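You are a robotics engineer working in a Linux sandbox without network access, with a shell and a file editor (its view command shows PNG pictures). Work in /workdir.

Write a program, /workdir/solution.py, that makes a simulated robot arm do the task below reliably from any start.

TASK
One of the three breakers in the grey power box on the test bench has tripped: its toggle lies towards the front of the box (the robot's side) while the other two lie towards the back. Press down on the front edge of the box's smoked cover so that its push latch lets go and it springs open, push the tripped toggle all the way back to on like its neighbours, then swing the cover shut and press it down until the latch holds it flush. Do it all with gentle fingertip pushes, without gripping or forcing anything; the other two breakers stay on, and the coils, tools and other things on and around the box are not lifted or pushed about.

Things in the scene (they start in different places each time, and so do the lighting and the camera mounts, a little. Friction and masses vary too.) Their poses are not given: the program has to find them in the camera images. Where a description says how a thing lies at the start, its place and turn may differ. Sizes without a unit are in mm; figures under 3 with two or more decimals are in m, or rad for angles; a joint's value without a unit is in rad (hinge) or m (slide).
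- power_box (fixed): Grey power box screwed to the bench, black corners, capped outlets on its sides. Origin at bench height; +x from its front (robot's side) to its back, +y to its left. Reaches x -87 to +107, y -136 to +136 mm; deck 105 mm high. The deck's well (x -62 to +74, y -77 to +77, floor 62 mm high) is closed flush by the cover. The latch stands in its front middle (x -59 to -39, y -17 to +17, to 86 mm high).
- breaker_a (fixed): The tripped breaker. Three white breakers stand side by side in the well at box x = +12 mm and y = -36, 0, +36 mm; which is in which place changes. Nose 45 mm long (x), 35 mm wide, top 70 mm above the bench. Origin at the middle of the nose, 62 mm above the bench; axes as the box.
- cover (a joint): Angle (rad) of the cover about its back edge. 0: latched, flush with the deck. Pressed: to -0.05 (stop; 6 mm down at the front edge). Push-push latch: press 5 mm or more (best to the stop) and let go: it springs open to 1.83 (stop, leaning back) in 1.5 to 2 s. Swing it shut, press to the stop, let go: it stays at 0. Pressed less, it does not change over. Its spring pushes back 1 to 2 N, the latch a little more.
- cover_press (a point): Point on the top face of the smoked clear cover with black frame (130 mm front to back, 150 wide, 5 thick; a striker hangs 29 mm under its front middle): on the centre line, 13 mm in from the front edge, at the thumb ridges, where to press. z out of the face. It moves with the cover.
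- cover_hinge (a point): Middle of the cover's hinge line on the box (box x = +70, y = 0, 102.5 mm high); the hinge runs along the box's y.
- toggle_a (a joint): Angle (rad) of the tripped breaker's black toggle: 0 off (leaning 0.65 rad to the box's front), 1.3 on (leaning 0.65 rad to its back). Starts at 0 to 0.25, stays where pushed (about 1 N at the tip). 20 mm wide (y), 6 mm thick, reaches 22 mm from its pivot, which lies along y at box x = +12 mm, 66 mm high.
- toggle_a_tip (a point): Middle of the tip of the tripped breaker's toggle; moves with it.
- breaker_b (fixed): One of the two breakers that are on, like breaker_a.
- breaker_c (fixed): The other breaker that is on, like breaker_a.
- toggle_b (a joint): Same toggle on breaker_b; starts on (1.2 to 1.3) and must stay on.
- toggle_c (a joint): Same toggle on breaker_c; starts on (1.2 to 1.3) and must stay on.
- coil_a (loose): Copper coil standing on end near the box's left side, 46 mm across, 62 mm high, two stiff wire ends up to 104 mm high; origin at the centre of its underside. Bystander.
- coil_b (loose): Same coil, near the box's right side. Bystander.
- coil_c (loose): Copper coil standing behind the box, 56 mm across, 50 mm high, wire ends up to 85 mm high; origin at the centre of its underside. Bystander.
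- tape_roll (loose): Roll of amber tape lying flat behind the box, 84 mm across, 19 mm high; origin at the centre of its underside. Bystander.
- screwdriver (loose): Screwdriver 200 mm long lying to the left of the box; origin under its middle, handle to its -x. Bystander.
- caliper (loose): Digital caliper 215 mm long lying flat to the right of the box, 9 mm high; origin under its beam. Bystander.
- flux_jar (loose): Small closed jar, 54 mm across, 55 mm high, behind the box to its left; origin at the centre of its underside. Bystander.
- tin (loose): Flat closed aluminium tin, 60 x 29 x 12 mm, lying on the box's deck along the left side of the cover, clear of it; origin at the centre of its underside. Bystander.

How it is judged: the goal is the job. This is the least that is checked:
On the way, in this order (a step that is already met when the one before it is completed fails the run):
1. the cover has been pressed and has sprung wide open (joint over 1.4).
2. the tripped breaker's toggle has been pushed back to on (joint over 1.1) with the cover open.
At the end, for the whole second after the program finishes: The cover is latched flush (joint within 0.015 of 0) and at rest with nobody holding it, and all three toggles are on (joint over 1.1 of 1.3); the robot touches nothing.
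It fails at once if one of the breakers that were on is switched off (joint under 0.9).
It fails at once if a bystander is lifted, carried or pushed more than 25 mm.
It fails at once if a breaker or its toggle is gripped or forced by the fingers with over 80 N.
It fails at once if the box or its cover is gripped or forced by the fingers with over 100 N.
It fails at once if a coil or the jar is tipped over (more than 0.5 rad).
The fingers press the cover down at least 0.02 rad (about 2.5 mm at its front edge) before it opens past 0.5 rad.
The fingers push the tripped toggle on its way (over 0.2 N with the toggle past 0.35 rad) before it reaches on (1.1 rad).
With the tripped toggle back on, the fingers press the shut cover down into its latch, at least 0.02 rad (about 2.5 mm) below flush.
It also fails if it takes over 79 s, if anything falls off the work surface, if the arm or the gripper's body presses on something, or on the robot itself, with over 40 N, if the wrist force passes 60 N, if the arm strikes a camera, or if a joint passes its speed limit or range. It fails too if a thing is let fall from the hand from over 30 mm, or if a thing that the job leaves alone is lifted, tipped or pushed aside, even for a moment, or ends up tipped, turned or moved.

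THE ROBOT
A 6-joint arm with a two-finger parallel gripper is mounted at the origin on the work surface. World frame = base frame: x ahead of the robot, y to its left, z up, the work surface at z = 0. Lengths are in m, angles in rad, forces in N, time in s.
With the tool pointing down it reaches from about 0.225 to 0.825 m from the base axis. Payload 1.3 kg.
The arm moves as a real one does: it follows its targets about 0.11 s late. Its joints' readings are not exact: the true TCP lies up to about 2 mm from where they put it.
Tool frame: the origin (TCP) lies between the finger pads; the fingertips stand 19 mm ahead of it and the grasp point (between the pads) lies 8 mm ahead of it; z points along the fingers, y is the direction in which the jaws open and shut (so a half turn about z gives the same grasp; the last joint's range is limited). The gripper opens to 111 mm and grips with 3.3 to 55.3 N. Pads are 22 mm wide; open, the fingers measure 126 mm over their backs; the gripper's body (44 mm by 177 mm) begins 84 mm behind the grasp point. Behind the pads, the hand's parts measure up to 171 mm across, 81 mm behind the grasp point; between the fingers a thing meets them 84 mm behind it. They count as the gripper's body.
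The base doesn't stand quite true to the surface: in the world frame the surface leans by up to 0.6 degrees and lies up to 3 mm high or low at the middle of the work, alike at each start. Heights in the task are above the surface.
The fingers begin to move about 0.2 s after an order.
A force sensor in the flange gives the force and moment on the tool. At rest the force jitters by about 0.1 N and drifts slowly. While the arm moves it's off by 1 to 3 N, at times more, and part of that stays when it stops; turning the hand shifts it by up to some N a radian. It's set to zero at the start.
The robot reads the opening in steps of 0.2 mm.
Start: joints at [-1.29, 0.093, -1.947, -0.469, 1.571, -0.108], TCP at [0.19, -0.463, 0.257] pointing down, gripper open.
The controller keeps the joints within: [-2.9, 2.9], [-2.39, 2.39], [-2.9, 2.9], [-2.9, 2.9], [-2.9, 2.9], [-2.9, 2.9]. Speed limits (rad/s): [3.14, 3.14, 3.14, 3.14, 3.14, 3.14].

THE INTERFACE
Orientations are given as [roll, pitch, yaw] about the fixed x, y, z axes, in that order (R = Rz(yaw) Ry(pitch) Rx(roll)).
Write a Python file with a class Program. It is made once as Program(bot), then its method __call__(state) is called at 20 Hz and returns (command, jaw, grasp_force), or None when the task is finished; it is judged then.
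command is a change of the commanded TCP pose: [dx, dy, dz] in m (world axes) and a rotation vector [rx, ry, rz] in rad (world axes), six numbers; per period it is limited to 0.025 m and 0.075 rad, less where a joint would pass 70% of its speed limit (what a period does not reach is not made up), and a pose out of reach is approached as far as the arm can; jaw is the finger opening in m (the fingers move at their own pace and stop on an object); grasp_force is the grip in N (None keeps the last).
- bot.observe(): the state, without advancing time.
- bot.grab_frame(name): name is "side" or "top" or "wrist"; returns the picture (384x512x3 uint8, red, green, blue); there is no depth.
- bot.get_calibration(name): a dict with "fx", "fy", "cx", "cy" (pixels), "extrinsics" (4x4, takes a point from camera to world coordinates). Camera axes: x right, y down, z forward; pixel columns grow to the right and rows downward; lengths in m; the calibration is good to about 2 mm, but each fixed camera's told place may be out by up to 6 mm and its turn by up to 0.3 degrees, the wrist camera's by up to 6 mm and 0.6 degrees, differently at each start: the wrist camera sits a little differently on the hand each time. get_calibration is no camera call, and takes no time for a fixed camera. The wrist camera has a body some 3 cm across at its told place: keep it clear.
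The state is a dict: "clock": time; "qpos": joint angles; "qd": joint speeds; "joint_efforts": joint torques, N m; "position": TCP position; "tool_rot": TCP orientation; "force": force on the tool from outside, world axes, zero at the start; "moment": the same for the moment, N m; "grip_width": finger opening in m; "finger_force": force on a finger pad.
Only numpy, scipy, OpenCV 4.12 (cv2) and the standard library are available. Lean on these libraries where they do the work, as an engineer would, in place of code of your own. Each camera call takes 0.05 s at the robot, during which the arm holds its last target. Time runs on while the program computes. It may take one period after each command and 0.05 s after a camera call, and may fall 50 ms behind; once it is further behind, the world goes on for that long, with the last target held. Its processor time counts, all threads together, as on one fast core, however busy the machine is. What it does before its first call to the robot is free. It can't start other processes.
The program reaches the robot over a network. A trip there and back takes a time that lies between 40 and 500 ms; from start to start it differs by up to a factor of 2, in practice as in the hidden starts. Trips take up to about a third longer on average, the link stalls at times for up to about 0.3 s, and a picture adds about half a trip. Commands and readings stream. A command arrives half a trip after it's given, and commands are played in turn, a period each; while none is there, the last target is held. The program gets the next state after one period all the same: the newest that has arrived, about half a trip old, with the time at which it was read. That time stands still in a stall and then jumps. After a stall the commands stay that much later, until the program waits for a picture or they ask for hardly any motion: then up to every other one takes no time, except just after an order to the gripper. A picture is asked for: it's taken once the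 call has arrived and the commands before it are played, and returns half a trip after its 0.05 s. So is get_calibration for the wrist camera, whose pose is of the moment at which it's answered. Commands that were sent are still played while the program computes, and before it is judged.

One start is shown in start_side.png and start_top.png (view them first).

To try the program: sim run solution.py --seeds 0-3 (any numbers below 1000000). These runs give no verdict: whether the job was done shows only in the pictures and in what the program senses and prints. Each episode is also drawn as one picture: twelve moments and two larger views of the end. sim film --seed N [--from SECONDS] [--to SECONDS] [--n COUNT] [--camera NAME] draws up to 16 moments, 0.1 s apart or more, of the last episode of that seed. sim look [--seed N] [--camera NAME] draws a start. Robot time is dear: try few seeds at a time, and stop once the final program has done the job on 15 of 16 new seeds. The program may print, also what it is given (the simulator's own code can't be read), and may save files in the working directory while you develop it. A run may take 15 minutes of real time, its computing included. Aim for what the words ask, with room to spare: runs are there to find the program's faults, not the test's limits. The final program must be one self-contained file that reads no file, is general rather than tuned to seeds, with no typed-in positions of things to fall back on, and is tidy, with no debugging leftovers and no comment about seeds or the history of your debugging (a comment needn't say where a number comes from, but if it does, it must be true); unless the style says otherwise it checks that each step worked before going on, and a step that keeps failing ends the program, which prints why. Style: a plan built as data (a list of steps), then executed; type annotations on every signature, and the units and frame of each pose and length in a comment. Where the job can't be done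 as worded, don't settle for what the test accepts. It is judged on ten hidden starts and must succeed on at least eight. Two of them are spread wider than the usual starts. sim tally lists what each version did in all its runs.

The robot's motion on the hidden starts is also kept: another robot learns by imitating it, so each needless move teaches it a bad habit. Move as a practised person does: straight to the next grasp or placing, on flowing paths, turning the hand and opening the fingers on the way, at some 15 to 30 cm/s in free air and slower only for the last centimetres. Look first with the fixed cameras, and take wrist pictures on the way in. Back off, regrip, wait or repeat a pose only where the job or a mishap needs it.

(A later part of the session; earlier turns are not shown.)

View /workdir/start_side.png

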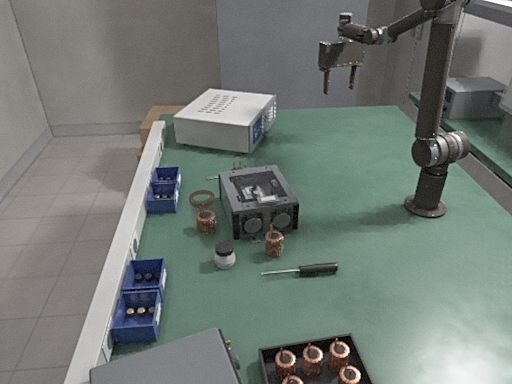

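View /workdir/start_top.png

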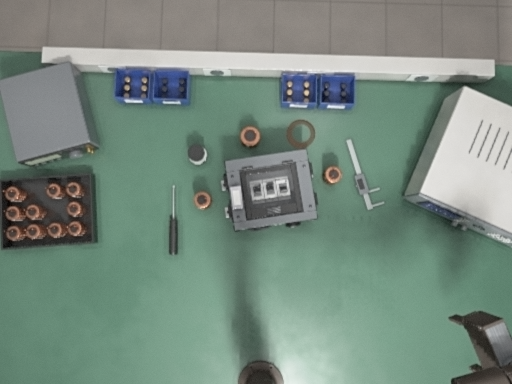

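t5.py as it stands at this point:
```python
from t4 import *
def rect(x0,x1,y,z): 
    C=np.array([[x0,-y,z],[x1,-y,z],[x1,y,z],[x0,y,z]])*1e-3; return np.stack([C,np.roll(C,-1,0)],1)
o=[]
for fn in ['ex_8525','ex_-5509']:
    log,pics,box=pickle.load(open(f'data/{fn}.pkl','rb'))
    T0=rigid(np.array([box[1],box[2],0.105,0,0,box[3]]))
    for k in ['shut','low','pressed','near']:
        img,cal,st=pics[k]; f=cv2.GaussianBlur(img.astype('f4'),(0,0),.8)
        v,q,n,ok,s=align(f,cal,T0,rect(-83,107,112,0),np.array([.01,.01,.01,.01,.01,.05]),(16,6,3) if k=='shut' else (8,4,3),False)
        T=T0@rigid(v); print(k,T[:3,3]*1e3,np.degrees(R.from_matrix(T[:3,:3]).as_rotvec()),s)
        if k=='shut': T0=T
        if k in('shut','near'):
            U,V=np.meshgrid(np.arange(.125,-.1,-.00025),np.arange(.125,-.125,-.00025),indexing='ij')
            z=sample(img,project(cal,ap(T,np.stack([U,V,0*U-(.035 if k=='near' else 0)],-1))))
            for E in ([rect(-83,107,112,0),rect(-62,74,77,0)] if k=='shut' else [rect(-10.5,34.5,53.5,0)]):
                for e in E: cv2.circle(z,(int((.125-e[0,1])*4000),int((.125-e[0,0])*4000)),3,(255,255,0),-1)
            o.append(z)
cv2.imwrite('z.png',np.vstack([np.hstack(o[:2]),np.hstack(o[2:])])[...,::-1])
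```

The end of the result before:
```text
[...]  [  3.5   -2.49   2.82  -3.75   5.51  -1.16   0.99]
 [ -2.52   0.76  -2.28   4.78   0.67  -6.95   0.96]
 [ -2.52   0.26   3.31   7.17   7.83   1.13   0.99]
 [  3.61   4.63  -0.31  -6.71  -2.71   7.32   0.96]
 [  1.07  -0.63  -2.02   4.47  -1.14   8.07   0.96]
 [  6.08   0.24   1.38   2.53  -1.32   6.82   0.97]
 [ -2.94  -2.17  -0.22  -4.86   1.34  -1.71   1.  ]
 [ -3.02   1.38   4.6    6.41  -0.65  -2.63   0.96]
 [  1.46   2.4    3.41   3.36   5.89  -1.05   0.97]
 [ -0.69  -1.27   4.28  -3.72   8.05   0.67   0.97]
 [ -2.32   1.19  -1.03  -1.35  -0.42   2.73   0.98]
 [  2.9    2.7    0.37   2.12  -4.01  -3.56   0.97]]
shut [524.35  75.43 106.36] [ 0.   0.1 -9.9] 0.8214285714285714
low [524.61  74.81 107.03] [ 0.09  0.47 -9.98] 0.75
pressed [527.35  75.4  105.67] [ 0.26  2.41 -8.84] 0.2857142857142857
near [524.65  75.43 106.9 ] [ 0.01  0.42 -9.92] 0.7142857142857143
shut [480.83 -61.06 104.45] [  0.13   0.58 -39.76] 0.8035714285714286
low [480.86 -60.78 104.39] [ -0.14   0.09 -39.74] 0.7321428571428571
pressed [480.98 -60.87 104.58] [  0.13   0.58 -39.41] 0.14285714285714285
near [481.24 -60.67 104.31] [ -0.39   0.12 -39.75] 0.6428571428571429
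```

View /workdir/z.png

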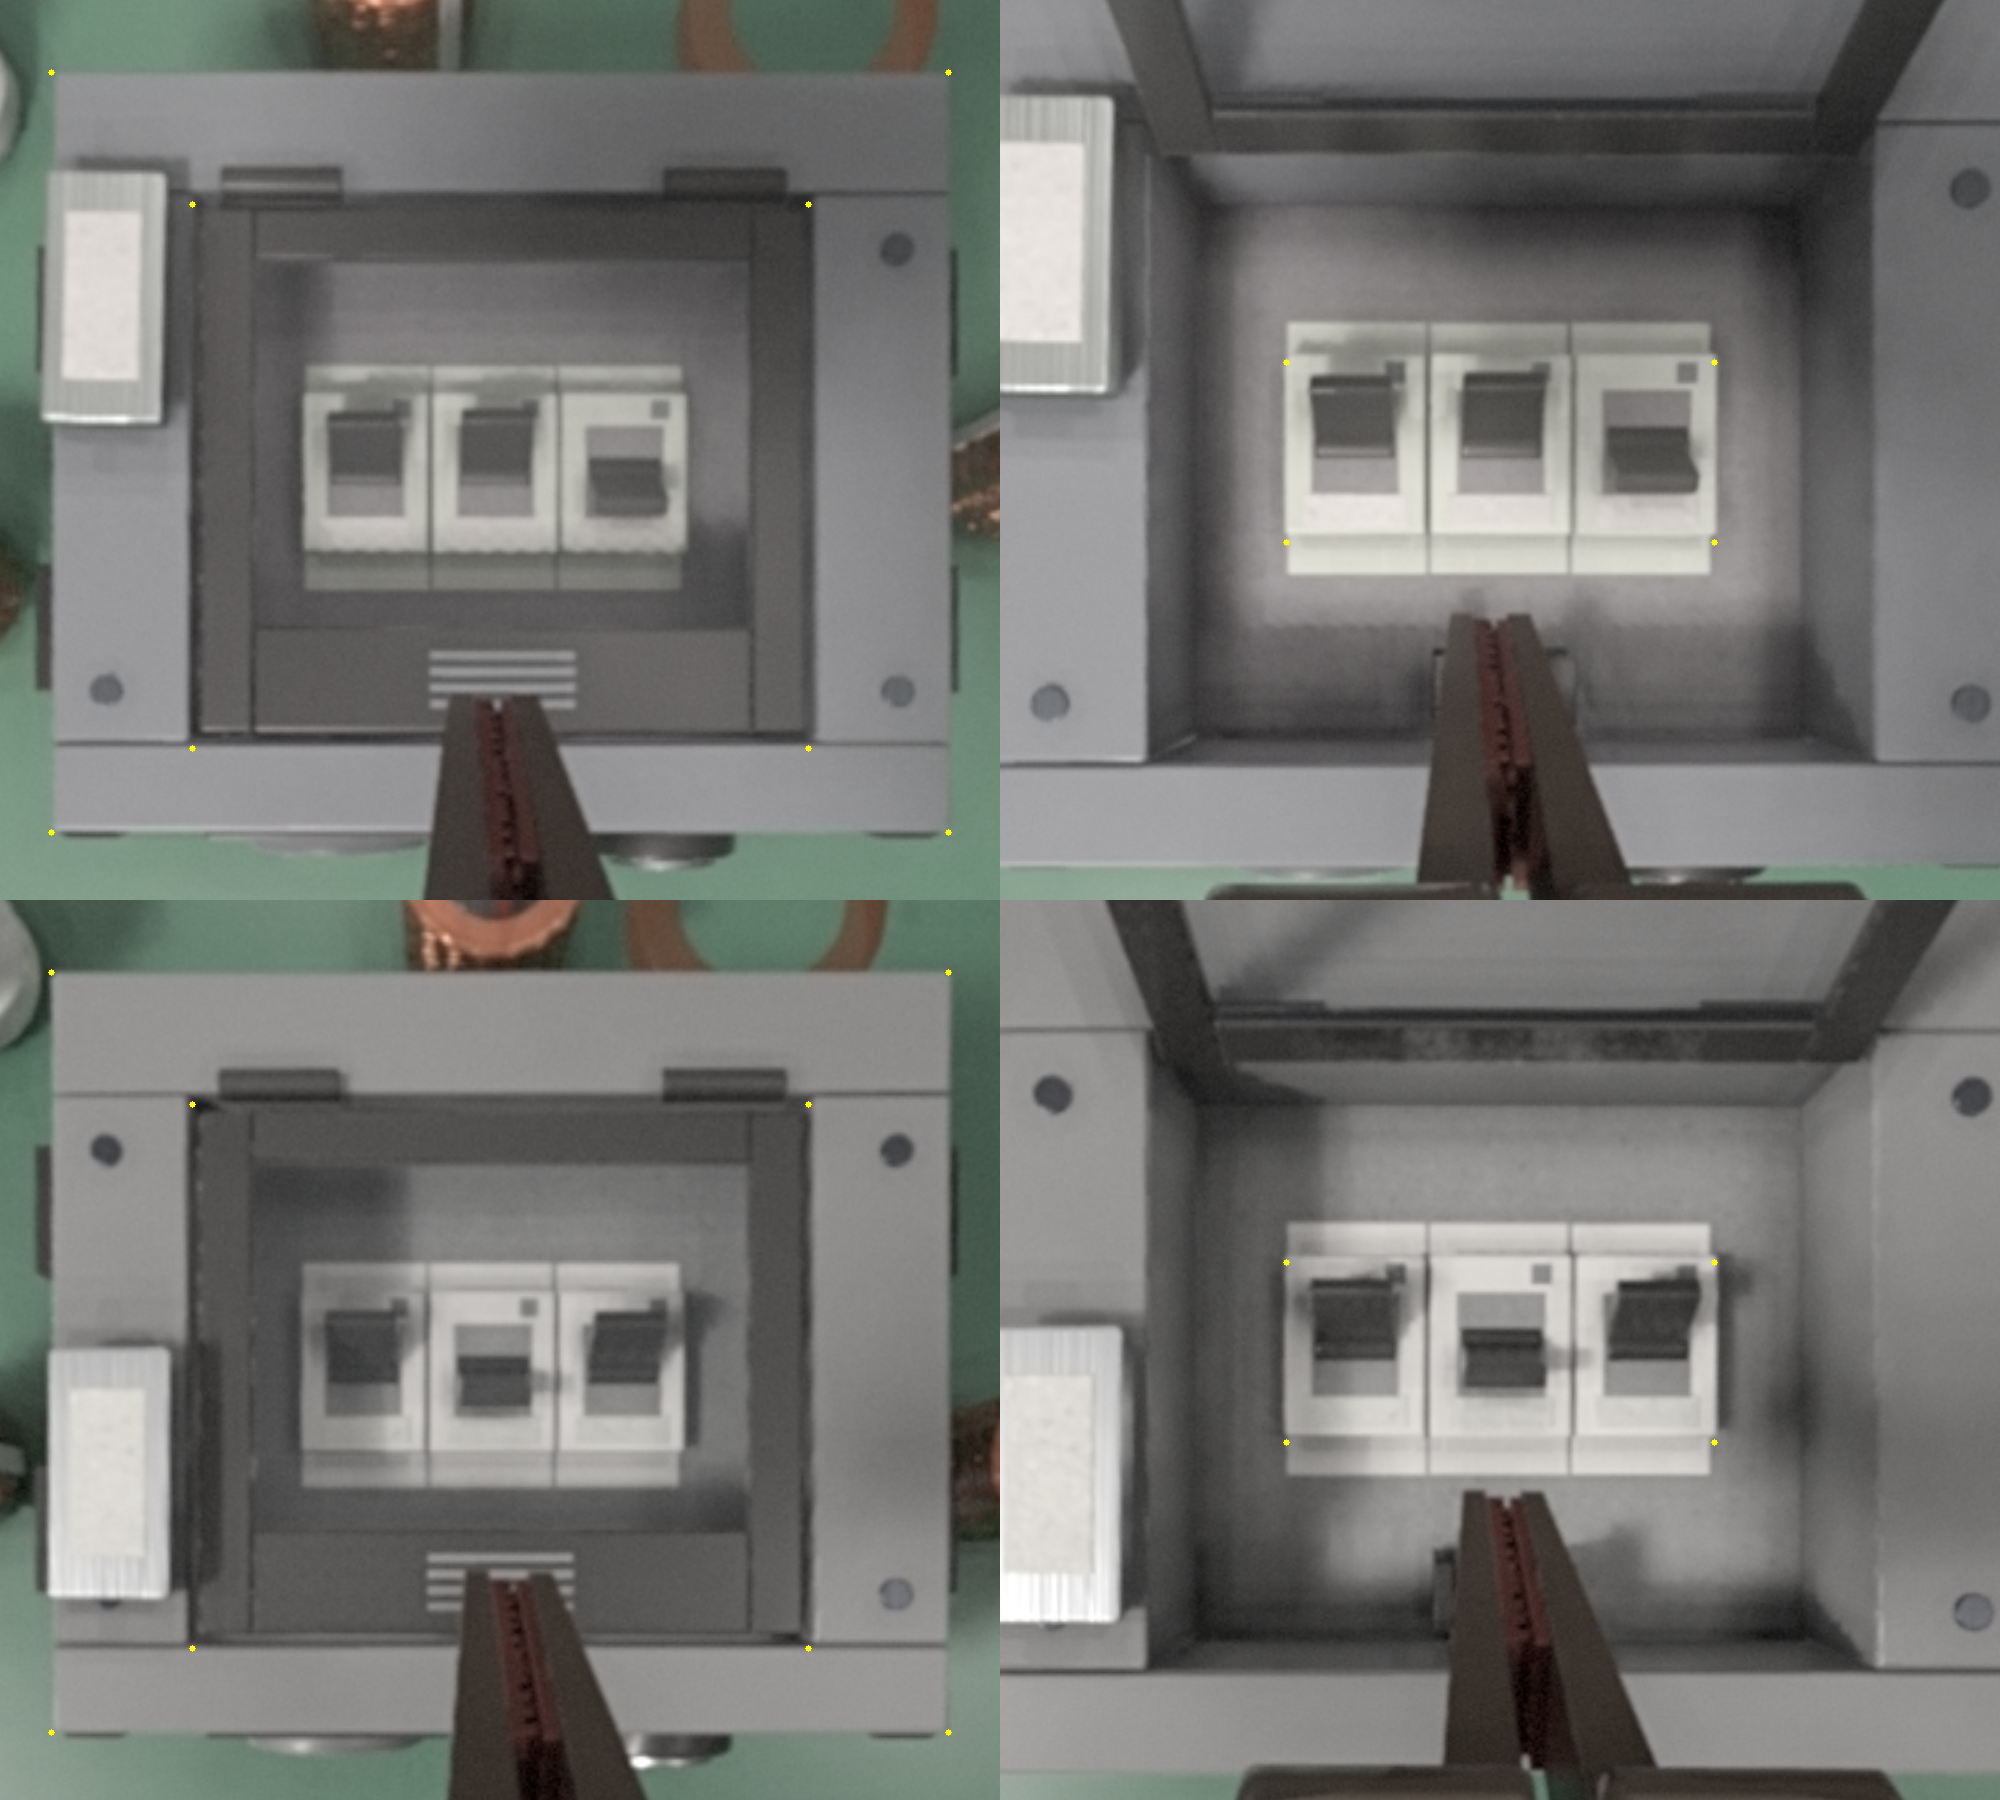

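```bash
cd /workdir; cat > solution.py <<'E'
"""Reset the tripped breaker: pop the cover open, push the toggle on, latch the cover.

All pushes are made with the tips of the shut fingers, and the hand keeps one
orientation at the box: leaning towards the robot, which holds the wrist camera
straight over the work and clear of the open cover.

Lengths are in m, angles in rad, forces in N and times in s. Poses are 4x4 matrices.
  world frame: the robot's base.
  tool frame:  at the TCP, z along the fingers, y along the jaws' travel.
  box frame:   at bench height, x from the box's front to its back, y to its left, z up.
"""
from __future__ import annotations

from collections.abc import Callable, Generator, Sequence
from dataclasses import dataclass
from functools import partial
from typing import Any

import cv2
import numpy as np
from scipy.ndimage import convolve1d
from scipy.optimize import least_squares
from scipy.spatial.transform import Rotation

Array = np.ndarray
State = dict[str, Any]
Motion = Generator[Array, None, None]  # one command per period
Action = Callable[[], Motion]

# The robot.
PERIOD = 0.05  # s
GRIP_FORCE = 4.0  # N, just keeps the fingers together
TIP = np.array([0.0, 0.0, 0.019])  # m, tool frame: middle of the fingertips
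TIP_HALF_WIDTH = 0.011  # m, along tool x
LEAN = np.radians(15.0)  # rad, of the hand towards the box's front
# Outline of the open finger on the +y side as the wrist camera sees it, fitted to its
# pictures. m, tool frame; seen from the camera, the finger lies right of each segment.
FINGER_OUTLINE = 1e-3 * np.array([
    [[9.0, 65.0, 13.9], [9.15, 67.3, -30.0]],
    [[11.8, 60.0, 15.9], [11.8, 62.0, 15.9]],
    [[-7.0, 55.55, 15.9], [7.0, 55.55, 15.9]],
    [[-9.0, 55.55, -28.0], [-8.9, 55.55, 12.9]],
])

# The box. m, box frame; a pair is (x, z) unless it is named otherwise.
DECK_Z = 0.105
DECK_X, DECK_HALF_Y = (-0.085, 0.105), 0.112  # x range, half width
WELL_X, WELL_HALF_Y = (-0.062, 0.074), 0.077
NOSES_X, NOSES_HALF_Y = (-0.0105, 0.0345), 0.0535
BREAKER_YS = (-0.036, 0.0, 0.036)
TOGGLE_TIP_Z = 0.082  # of the tip's rear edge when on
HINGE = np.array([0.070, 0.1025])
COVER_LENGTH, COVER_HALF_Y, COVER_HALF_THICKNESS = 0.130, 0.075, 0.0025
COVER_RAIL = 0.0125  # width of the black frame at the cover's sides
PRESS_RADIUS = 0.117  # from the hinge to the thumb ridges
COVER_OPEN, COVER_PRESSED = 1.83, -0.05  # rad, the cover's two stops

# The motion.
FAST, BRISK, CAREFUL, SLOW = 0.28, 0.16, 0.06, 0.025  # m/s
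OVERTRAVEL = 0.002  # m, aimed past a stop; the arm gives by about 0.5 mm per N
NUDGE = 0.0015  # m, further travel when a stop has not been felt yet
MAX_NUDGES = 5
COVER_STOP_FORCE, TOGGLE_STOP_FORCE = 5.0, 2.5  # N, more than the part resists on its way
FORCE_LIMIT = 25.0  # N, breaks off a move
OPENING_TIME = 8.0  # s, longest wait for the cover


class Mishap(Exception):
    """An action or its check did not work out; the message says why."""


# ---------------------------------------------------------------- geometry

def make_pose(position: Sequence[float], rotation: Rotation) -> Array:
    """Pose from a position (m) and a rotation, in the frame that they are given in."""
    pose = np.eye(4)
    pose[:3, :3], pose[:3, 3] = rotation.as_matrix(), position
    return pose


def level_pose(position: Sequence[float], yaw: float) -> Array:
    """Upright pose at a position (m, world frame), turned by yaw (rad)."""
    return make_pose(position, Rotation.from_euler("z", yaw))


def yaw_of(pose: Array) -> float:
    """Heading (rad) of a pose's x axis."""
    return float(np.arctan2(pose[1, 0], pose[0, 0]))


def tool_pose(state: State) -> Array:
    """The tool's pose as the robot reads it (m, world frame)."""
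    return make_pose(state["position"], Rotation.from_euler("xyz", state["tool_rot"]))


def transform(pose: Array, points: Array) -> Array:
    """Points (m) taken from a pose's own frame to the frame that the pose is given in."""
    return points @ pose[:3, :3].T + pose[:3, 3]


def grid(xs: Array, ys: Array, z: float) -> Array:
    """Level grid of points (m, frame of the arguments), x along its first axis."""
    return np.stack(np.meshgrid(xs, ys, [z], indexing="ij"), axis=-1)[:, :, 0]


def cover_point(angle: float, radius: float | Array) -> Array:
    """(x, z) (m, box frame) on the cover's top face, a radius (m) from the hinge."""
    along = np.array([-np.cos(angle), np.sin(angle)])
    outward = np.array([np.sin(angle), np.cos(angle)])
    return HINGE + np.multiply.outer(radius, along) + COVER_HALF_THICKNESS * outward


# ---------------------------------------------------------------- vision

@dataclass(frozen=True)
class View:
    """A picture and the camera that took it."""
    image: Array  # float RGB
    lens: dict[str, Any]  # fx, fy, cx, cy in pixels
    camera: Array  # pose of the camera; m, in the frame of the points that are looked up

    @staticmethod
    def of(frame: Array, lens: dict[str, Any], camera: Array) -> View:
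        """View of a camera frame, with its noise smoothed."""
        return View(cv2.GaussianBlur(frame.astype(np.float32), (0, 0), 0.8), lens, camera)

    def project(self, points: Array) -> Array:
        """Pixels (column, row) of points (m)."""
        local = transform(np.linalg.inv(self.camera), points)
        focal, centre = (self.lens["fx"], self.lens["fy"]), (self.lens["cx"], self.lens["cy"])
        return local[..., :2] / local[..., 2:] * focal + centre

    def shows(self, pixels: Array) -> Array:
        """Which pixels lie inside the picture, clear of its border."""
        return ((pixels > 3) & (pixels < np.array(self.image.shape[1::-1]) - 4)).all(axis=-1)

    def colours(self, pixels: Array) -> Array:
        """Colours at a two-dimensional array of pixels."""
        return cv2.remap(self.image, pixels.astype(np.float32), None, cv2.INTER_LINEAR,
                         borderMode=cv2.BORDER_REPLICATE)

    def shades(self, pixels: Array) -> Array:
        """Log brightness at pixels; its differences hardly depend on the lighting."""
        return np.log(self.colours(pixels).mean(axis=-1) + 10.0)


def match_box(view: View, xs: Array, ys: Array, yaws: Array) -> tuple[Array, float]:
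    """Rough box pose (m, world frame) and its score (up to 2), searched on the grid xs, ys.

    The picture is laid flat at deck height and compared with a grey deck that has a
    dark well with white breakers in it and green bench around it.
    """
    pixels = view.project(grid(xs, ys, DECK_Z))
    shade, rgb = view.shades(pixels), view.colours(pixels)
    green = (rgb[..., 1] - (rgb[..., 0] + rgb[..., 2]) / 2) / (rgb.mean(axis=-1) + 10.0)
    green = np.clip(green / 0.12, 0.0, 1.0)
    spacing = xs[1] - xs[0]
    half = round(0.14 / spacing)  # cells from the template's middle to its border
    offsets = spacing * np.arange(-half, half + 1)
    matches = []
    for yaw in yaws:
        local = transform(level_pose((0, 0, 0), -yaw), grid(offsets, offsets, 0.0))
        deck, well, noses = (
            (local[..., 0] > front) & (local[..., 0] < back) & (abs(local[..., 1]) < half_y)
            for (front, back), half_y in ((DECK_X, DECK_HALF_Y), (WELL_X, WELL_HALF_Y),
                                          (NOSES_X, NOSES_HALF_Y)))
        pattern = np.select([noses, well], [0.3, -0.6])
        pattern = (pattern - pattern[deck].mean()) * deck
        scores = (cv2.matchTemplate(shade, pattern.astype(np.float32), cv2.TM_CCOEFF_NORMED)
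                  + cv2.matchTemplate(green, (~deck).astype(np.float32), cv2.TM_CCOEFF_NORMED))
        _, score, _, (column, row) = cv2.minMaxLoc(scores)
        matches.append((score, xs[row + half], ys[column + half], yaw))
    score, x, y, yaw = max(matches)
    return level_pose((x, y, 0.0), yaw), score


def align_edges(view: View, guess: Array, segments: Array, spread: Array,
                searches: Sequence[int], contrast: Callable[[Array], Array]
                ) -> tuple[Array, float]:
    """Refine a pose so that its segments (m, its own frame) fall on the picture's edges.

    spread is how far the guess may be out (3 x m, 3 x rad), searches the search distance
    (pixels) of each round, and contrast rates a colour step across a segment.
    Returns the pose and the share of the outline that fits to a pixel.
    """
    per_segment = 16
    points = np.linspace(segments[:, 0], segments[:, 1], per_segment, axis=1).reshape(-1, 3)
    ahead = points + 0.01 * np.repeat(segments[:, 1] - segments[:, 0], per_segment, axis=0)

    def shifted(shift: Array) -> Array:
        return guess @ make_pose(shift[:3], Rotation.from_rotvec(shift[3:]))

    def misfit(shift: Array, found: Array, normals: Array, seen: Array) -> Array:
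        gaps = ((view.project(transform(shifted(shift), points)) - found) * normals).sum(axis=1)
        return np.r_[gaps[seen], shift / spread]

    shift, share = np.zeros(6), 0.0
    for search in searches:
        pixels = view.project(transform(shifted(shift), points))
        tangents = view.project(transform(shifted(shift), ahead)) - pixels
        normals = tangents[:, ::-1] * (1, -1) / np.linalg.norm(tangents, axis=1, keepdims=True)
        across = normals[:, None]
        probes = pixels[:, None] + np.arange(-search, search + 0.1, 0.25)[:, None] * across
        strength = contrast(view.colours(probes + across) - view.colours(probes - across))
        found = probes[np.arange(len(points)), strength.argmax(axis=1)]
        seen = (strength.max(axis=1) > 5.0) & view.shows(pixels)
        fit = least_squares(misfit, shift, loss="cauchy", f_scale=search / 4, x_scale=spread,
                            args=(found, normals, seen))
        shift, share = fit.x, np.sum(abs(fit.fun[:-6]) < 1.0) / len(points)
    return shifted(shift), float(share)


def fit_mount(view: View) -> tuple[Array, float]:
    """True pose of the wrist camera (m, tool frame), from where it sees the open fingers.

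    The view's camera is the told pose in the tool frame. Also returns the fitting share.
    """
    outline = np.r_[FINGER_OUTLINE, FINGER_OUTLINE[:, ::-1] * (1, -1, 1)]
    error, share = align_edges(view, np.eye(4), outline, np.repeat([0.003, 0.005], 3), (16, 6, 3),
                               lambda step: step[..., 1] - 0.6 * step[..., 0])
    return np.linalg.inv(error) @ view.camera, share


def fit_box(view: View, rough: Array) -> tuple[Array, float]:
    """Exact box pose (m, world frame) from the deck's outline, and the fitting share."""
    offsets = np.arange(-0.18, 0.18, 0.003)  # m, world frame
    near, _ = match_box(view, rough[0, 3] + offsets, rough[1, 3] + offsets,
                        yaw_of(rough) + np.radians(np.arange(-6.0, 6.1, 1.5)))
    corners = grid(np.array(DECK_X), np.array([-DECK_HALF_Y, DECK_HALF_Y]), 0.0)
    corners = corners.reshape(4, 3)[[0, 2, 3, 1]]  # m, box frame raised to the deck
    deck, share = align_edges(
        view, near @ level_pose((0, 0, DECK_Z), 0.0),
        np.stack([corners, np.roll(corners, -1, axis=0)], axis=1),
        np.array([0.01, 0.01, 0.01, 0.005, 0.005, 0.03]), (10, 5, 3),
        partial(np.linalg.norm, axis=-1))
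    return level_pose(deck[:3, 3] - (0, 0, DECK_Z), yaw_of(deck)), share


def cover_angle(view: View, box: Array) -> float:
    """The angle (rad) at which the cover's two black side rails best fit the picture."""
    radii = np.linspace(0.012, COVER_LENGTH - 0.004, 40)  # m, from the hinge
    inset = 0.0012  # m, from a rail's edge to the samples on either side of it
    outer, inner = COVER_HALF_Y, COVER_HALF_Y - COVER_RAIL
    ys = np.array([outer + inset, outer - inset, inner - inset, inner + inset])  # m, box frame
    angles = np.arange(COVER_PRESSED, COVER_OPEN + 0.1, 0.01)
    scores = []
    for angle in angles:
        x, z = cover_point(angle, radii).T
        points = np.stack(np.broadcast_arrays(x, np.r_[ys, -ys][:, None], z), axis=-1)
        pixels = view.project(transform(box, points))
        shade, seen = view.shades(pixels), view.shows(pixels)[::2]
        steps = np.clip(shade[::2] - shade[1::2], -0.2, 0.2)
        scores.append(steps[seen].sum() / max(seen.sum(), 40))
    return float(angles[np.argmax(scores)])


def toggle_reaches(view: View, box: Array) -> Array:
    """Per breaker, the x (m, box frame) at which its black toggle ends towards the back."""
    xs = np.arange(0.004, 0.034, 0.00025)
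    gap = 6  # samples between the two sides of an edge
    reaches = []
    for y in BREAKER_YS:
        strip = grid(xs, y + np.linspace(-0.005, 0.005, 9), TOGGLE_TIP_Z)
        profile = view.shades(view.project(transform(box, strip))).mean(axis=1)
        reaches.append(xs[np.argmax(profile[gap:] - profile[:-gap]) + gap // 2])
    return np.array(reaches)


# ---------------------------------------------------------------- paths

@dataclass(frozen=True)
class Waypoint:
    """A place for the middle of the fingertips, and the speed on the way to it."""
    x: float  # m, box frame
    z: float  # m, box frame
    speed: float  # m/s
    at_breaker: bool = False  # in line with the tripped breaker, else with the box's middle


TIP_ACROSS = TIP_HALF_WIDTH * np.array([np.cos(LEAN), np.sin(LEAN)])  # m, box (x, z): heel to toe
ALONG_FINGERS = np.array([np.sin(LEAN), -np.cos(LEAN)])  # box (x, z)
LOOKOUT = Waypoint(-0.045, 0.205, FAST)  # sees the whole deck, outside the cover's swing


def heel_at(point: Array, speed: float) -> Waypoint:
    """Puts the fingertips' lower edge, the one towards the robot, at (x, z) (m, box frame)."""
    return Waypoint(*(point + TIP_ACROSS), speed)


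def toe_at(point: Sequence[float], speed: float) -> Waypoint:
    """Puts the fingertips' far edge at (x, z) (m, box frame), before the tripped breaker."""
    return Waypoint(*(np.array(point) - TIP_ACROSS), speed, at_breaker=True)


def over_ridges(height: float, speed: float) -> Waypoint:
    """Puts the heel a height (m) above the thumb ridges of the flush cover."""
    return heel_at(cover_point(0.0, PRESS_RADIUS) + (0.0, height), speed)


def swing_path() -> list[Waypoint]:
    """Drop behind the open cover's edge and lead it round until it is nearly shut.

    The side of the fingertips draws the edge until the cover is parallel to the fingers;
    from there on the heel rides on the thumb ridges.
    """
    parallel = np.pi / 2 - LEAN  # rad
    edge = cover_point(COVER_OPEN, COVER_LENGTH)  # m, box frame
    hook, behind = 0.018, np.array([0.009, 0.0])  # m: overlap with the edge, gap to it
    path = [heel_at(edge + behind - 0.018 * ALONG_FINGERS, FAST),
            heel_at(edge + behind + hook * ALONG_FINGERS, BRISK),
            heel_at(edge + hook * ALONG_FINGERS, CAREFUL)]
    for angle, overlap in np.linspace((COVER_OPEN, hook),
                                      (parallel, COVER_LENGTH - PRESS_RADIUS), 6)[1:]:
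        path.append(heel_at(cover_point(angle, COVER_LENGTH) + overlap * ALONG_FINGERS, BRISK))
    return path + [heel_at(cover_point(angle, PRESS_RADIUS), BRISK)
                   for angle in np.linspace(parallel, 0.2, 12)[1:]]


def flowing(points: Array, speeds: Array, blend: float) -> Array:
    """Positions (m), one per period, along a polyline, its corners blended over blend (s)."""
    times = np.r_[0.0, np.cumsum(np.linalg.norm(np.diff(points, axis=0), axis=1) / speeds)]
    margin = round(blend / PERIOD / 2)
    clock = PERIOD * np.arange(1 - margin, np.ceil(times[-1] / PERIOD) + margin + 1)
    track = np.column_stack([np.interp(clock, times, axis) for axis in points.T])
    window = np.hanning(2 * margin + 3)[1:-1]
    return convolve1d(track, window / window.sum(), axis=0, mode="nearest")


# ---------------------------------------------------------------- the plan and its execution

@dataclass(frozen=True)
class Step:
    """Actions, then a check that raises a Mishap unless they worked."""
    name: str
    actions: Sequence[Action]
    check: Callable[[], None]
    retry: Sequence[Action] = ()  # the actions of the later tries
    tries: int = 3


class Program:
    """Builds the plan, then plays it one command per call."""

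    def __init__(self, bot: Any) -> None:
        self.bot = bot
        self.state: State = bot.observe()
        self.target = tool_pose(self.state)  # commanded tool pose; m, world frame
        self.idle_force = np.zeros(3)  # N, world frame: the reading without contact
        self.lens: dict[str, Any] = {}  # of the wrist camera
        self.mount = np.eye(4)  # wrist camera; m, tool frame
        self.box = np.eye(4)  # m, world frame
        self.tripped = 0  # index into BREAKER_YS
        self.cover = 0.0  # rad, as last seen
        self.commands = self.execute(self.build_plan())

    def __call__(self, state: State) -> tuple[Array, float, float] | None:
        self.state = state
        command = next(self.commands, None)
        return None if command is None else (command, 0.0, GRIP_FORCE)

    def build_plan(self) -> list[Step]:
        """The job as a list of steps. Coordinates are (x, z) in m, box frame."""
        down, backward = np.array([0.0, 0.0, -1.0]), np.array([1.0, 0.0, 0.0])
        to_stop = over_ridges(PRESS_RADIUS * COVER_PRESSED - OVERTRAVEL, SLOW)
        let_go = over_ridges(0.004, CAREFUL)
        feel_latch = partial(self.feel_stop, down, COVER_STOP_FORCE)
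        approach = [partial(self.move, [LOOKOUT], blend=0.7), self.settle]

        pop_open = [partial(self.move, [over_ridges(0.016, BRISK), over_ridges(0.002, CAREFUL),
                                        to_stop]),
                    feel_latch, partial(self.move, [let_go, LOOKOUT]), self.watch_cover]

        # The fingers go down between the latch and the toggle, and push just under its tip.
        toggle_on = toe_at((0.0196 + OVERTRAVEL, 0.081), SLOW)
        push_on = [partial(self.move, [toe_at((-0.013, 0.108), BRISK),
                                       toe_at((-0.009, 0.079), CAREFUL),
                                       toe_at((0.008, 0.080), SLOW * 1.5), toggle_on]),
                   partial(self.feel_stop, backward, TOGGLE_STOP_FORCE)]
        leave_well = [toe_at((0.014, 0.088), CAREFUL), toe_at((0.014, 0.115), BRISK)]

        # The way to the back of the open cover leads over its striker.
        shut = [Waypoint(0.035, 0.228, FAST), Waypoint(0.070, 0.254, FAST), *swing_path(),
                over_ridges(0.002, CAREFUL), to_stop]
        latch = [feel_latch, partial(self.move, [let_go, over_ridges(0.060, BRISK)]), self.settle]

        back_out = partial(self.move, [LOOKOUT])
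        return [
            Step("find the box", [], self.locate_box),
            Step("calibrate the wrist camera", [], self.calibrate_wrist),
            Step("look at the box", approach, self.survey_box, approach),
            Step("open the cover", pop_open, self.check_open, [back_out, *pop_open]),
            Step("push the toggle on", push_on, self.check_toggles,
                 [partial(self.move, leave_well[-1:]), *push_on]),
            Step("shut the cover", [partial(self.move, leave_well + shut), *latch],
                 self.check_latched,
                 [back_out, self.watch_cover, partial(self.move, shut), *latch]),
        ]

    def execute(self, plan: Sequence[Step]) -> Motion:
        """Run the steps in turn; one that keeps failing ends the program."""
        for step in plan:
            for attempt in range(step.tries):
                try:
                    for action in step.retry if attempt else step.actions:
                        yield from action()
                    step.check()
                    break
                except Mishap as mishap:
                    print(f"{step.name}, try {attempt + 1}: {mishap}")
            else:
                print(f"Stopped: could not {step.name}.")
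                return
        print("Done: all three breakers are on and the cover is latched.")

    # -- actions

    def move(self, path: Sequence[Waypoint], blend: float = 0.3) -> Motion:
        """One flowing move through waypoints, turning the hand to its lean on the way."""
        local = np.array([(point.x, BREAKER_YS[self.tripped] * point.at_breaker, point.z)
                          for point in path])  # m, box frame
        yield from self.glide(transform(self.box, local),
                              np.array([point.speed for point in path]), blend)

    def glide(self, points: Array, speeds: Array, blend: float) -> Motion:
        """Lead the fingertips through points (m, world frame) at speeds (m/s)."""
        start = transform(self.target, TIP)
        track = flowing(np.vstack([start, points]), speeds, blend)
        travel = np.cumsum(np.linalg.norm(np.diff(track, axis=0, prepend=[start]), axis=1))
        first = Rotation.from_matrix(self.target[:3, :3])
        last = Rotation.from_euler("xyz", (np.pi, -LEAN, yaw_of(self.box)))
        turn = (last * first.inv()).as_rotvec()
        limit = max(FORCE_LIMIT, np.linalg.norm(self.contact_force()) + 10.0)  # N
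        for tip, progress in zip(track, travel / max(travel[-1], 1e-9)):
            if np.linalg.norm(self.contact_force()) > limit:
                raise Mishap("the hand ran into something")
            rotation = Rotation.from_rotvec(progress * turn) * first
            previous, self.target = self.target, make_pose(tip - rotation.apply(TIP), rotation)
            change = Rotation.from_matrix(self.target[:3, :3] @ previous[:3, :3].T)
            yield np.r_[self.target[:3, 3] - previous[:3, 3], change.as_rotvec()]

    def settle(self, duration: float = 0.25) -> Motion:
        """Hold the target for a duration (s) while the arm catches up with it."""
        for _ in range(round(duration / PERIOD)):
            yield np.zeros(6)

    def feel_stop(self, direction: Array, force: float) -> Motion:
        """Edge on along a direction (box frame) until the part resists with a force (N)."""
        push = self.box[:3, :3] @ direction  # world frame
        for nudge in range(MAX_NUDGES + 1):
            if nudge:
                tip = transform(self.target, TIP) + NUDGE * push
                yield from self.glide(tip[None], np.array([SLOW]), 0.1)
            yield from self.settle(0.15)
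            self.bot.get_calibration("wrist")  # answered once all commands have been played
            self.state = self.bot.observe()
            if -self.contact_force() @ push > force:
                return
        raise Mishap("no stop was felt")

    def watch_cover(self) -> Motion:
        """Watch until the cover stands open, or plainly is not going to."""
        start = self.state["clock"]
        while True:
            yield from self.settle()
            self.cover = cover_angle(self.wrist_view(), self.box)
            waited = self.state["clock"] - start
            still_latched = self.cover < 0.03 and waited > 2.0
            if self.cover > 1.5 or still_latched or waited > OPENING_TIME:
                return

    # -- sensing and checks

    def contact_force(self) -> Array:
        """Force on the fingers (N, world frame)."""
        return self.state["force"] - self.idle_force

    def wrist_view(self) -> View:
        """A wrist picture, taken at rest, with its camera in the world frame."""
        frame = self.bot.grab_frame("wrist")
        self.state = self.bot.observe()
        return View.of(frame, self.lens, tool_pose(self.state) @ self.mount)

    def locate_box(self) -> None:
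        """Find the box roughly with the top camera, anywhere within the arm's reach."""
        lens = self.bot.get_calibration("top")
        view = View.of(self.bot.grab_frame("top"), lens, np.array(lens["extrinsics"]))
        self.box, score = match_box(view, np.arange(0.12, 0.98, 0.005),
                                    np.arange(-0.55, 0.55, 0.005),
                                    np.radians(np.arange(-80.0, 81.0, 5.0)))
        if score < 0.85:
            raise Mishap(f"nothing in the top picture looks like it (score {score:.2f})")

    def calibrate_wrist(self) -> None:
        """Find how the wrist camera sits on the hand, while the fingers are still open."""
        self.lens = self.bot.get_calibration("wrist")
        told = np.linalg.inv(tool_pose(self.bot.observe())) @ self.lens["extrinsics"]
        self.mount, share = fit_mount(View.of(self.bot.grab_frame("wrist"), self.lens, told))
        if share < 0.5:
            raise Mishap(f"only {share:.0%} of the fingers' outline was found")

    def survey_box(self) -> None:
        """Measure the box from the lookout and tell which breaker has tripped."""
        view = self.wrist_view()
        # At rest and free of contact, the readings give the commanded pose and the force's zero.
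        self.target, self.idle_force = tool_pose(self.state), self.state["force"]
        self.box, share = fit_box(view, self.box)
        if share < 0.45:
            raise Mishap(f"only {share:.0%} of the deck's outline was found")
        reaches = toggle_reaches(view, self.box)
        self.tripped = int(reaches.argmin())
        if np.median(reaches) - reaches.min() < 0.005:
            raise Mishap("no toggle lies further to the front than the others")

    def check_open(self) -> None:
        """The cover was last seen wide open."""
        if self.cover <= 1.5:
            raise Mishap(f"the cover stands at {self.cover:.2f} rad")

    def check_toggles(self) -> None:
        """The tripped toggle lies as far back as its neighbours."""
        reaches = toggle_reaches(self.wrist_view(), self.box)
        short = np.delete(reaches, self.tripped).min() - reaches[self.tripped]  # m, box x
        if short > 0.002:
            raise Mishap(f"the toggle is {1e3 * short:.0f} mm short of its neighbours")

    def check_latched(self) -> None:
        """The cover has stayed flush after the fingers left it."""
        self.cover = cover_angle(self.wrist_view(), self.box)
        if abs(self.cover) > 0.035:
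            raise Mishap(f"the cover stands at {self.cover:.2f} rad")
E
cat > t6.py <<'E'
from solution import *
import pickle,time
np.set_printoptions(precision=2,suppress=True,linewidth=200)
for fn in ['ex_8525','ex_-5509']:
    log,pics,box=pickle.load(open(f'data/{fn}.pkl','rb'))
    img,cal,st=pics['start']; t=time.process_time()
    M,s=fit_mount(View.of(img,cal,np.linalg.inv(tool_pose(st))@cal['extrinsics'])); print(M[:3,3]*1e3,s,time.process_time()-t)
    V={k:View.of(v[0],v[1],tool_pose(v[2])@M) for k,v in pics.items()};t=time.process_time()
    B,s=fit_box(V['shut'],level_pose((box[1],box[2],0),box[3])); print(B[:3,3]*1e3,s,time.process_time()-t)
    for k in ['open','shut','low','pressed','opened','near']: t=time.process_time();print(k,cover_angle(V[k],B),toggle_reaches(V[k],B)*1e3,time.process_time()-t)
E
python t6.py
cat > mkdbg.sh <<'X'
cp solution.py dbg.py; cat >> dbg.py <<'E'

import pickle
np.set_printoptions(precision=1,suppress=True,linewidth=200)
_P=Program
class Program(_P):
    def __init__(s,bot):
        s.log=[];s.views=[];super().__init__(bot)
    def __call__(s,st):
        r=super().__call__(st)
        s.log.append((st,s.target.copy(),s.contact_force()))
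        if r is None:
            n='data/run_%d_%d.pkl'%(s.box[0,3]*1e3,s.box[1,3]*1e3); print(n)
            pickle.dump((s.log,s.views,s.box,s.tripped),open(n,'wb'))
        return r
    def wrist_view(s):
        v=super().wrist_view(); s.views.append((v.image.astype('u1'),v.lens,v.camera,s.state)); return v
    def survey_box(s):
        super().survey_box(); print('box',s.box[:3,3]*1e3,round(np.degrees(yaw_of(s.box))),'tripped',s.tripped,'t',s.state['clock'])
    def feel_stop(s,d,f):
        yield from super().feel_stop(d,f)
        print('stop t=%.1f'%s.state['clock'],'F',s.box[:3,:3].T@s.contact_force(),'cmd',transform(np.linalg.inv(s.box)@s.target,TIP)*1e3,'read',transform(np.linalg.inv(s.box)@tool_pose(s.state),TIP)*1e3)
E
X
sh mkdbg.sh
```

```text
[  75.69   -9.53 -145.88] 0.984375 0.02274810000000005
[527.17  69.91   1.83] 0.765625 0.03503872999999991
open 0.14 [13.25 26.75 25.75] 0.02188336000000013
shut 0.14 [13.25 26.75 25.75] 0.022607229999999978
low 0.15000000000000002 [14.25 27.   26.25] 0.021723610000000004
pressed 0.12000000000000004 [14.5  27.75 26.75] 0.02282563000000004
opened 0.20000000000000007 [11.75 28.25 26.75] 0.019924829999999893
near 1.7900000000000003 [14.   26.75 26.25] 0.02109567000000001
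[  77.88  -14.41 -147.29] 0.9453125 0.013746000000000036
[485.14 -63.25   1.6 ] 0.78125 0.031047419999999937
open 0.3400000000000001 [25.25 13.25 26.  ] 0.0224043599999999
shut 0.33000000000000007 [25.25 13.25 26.  ] 0.022458969999999967
low 0.3700000000000001 [26.   14.5  26.25] 0.020629009999999948
pressed 0.12000000000000004 [26.5  14.25 26.5 ] 0.020137800000000095
opened 0.2900000000000001 [26.5 12.  26.5] 0.019251099999999965
near 1.7600000000000002 [26.   14.25 26.25] 0.02051961000000002
```

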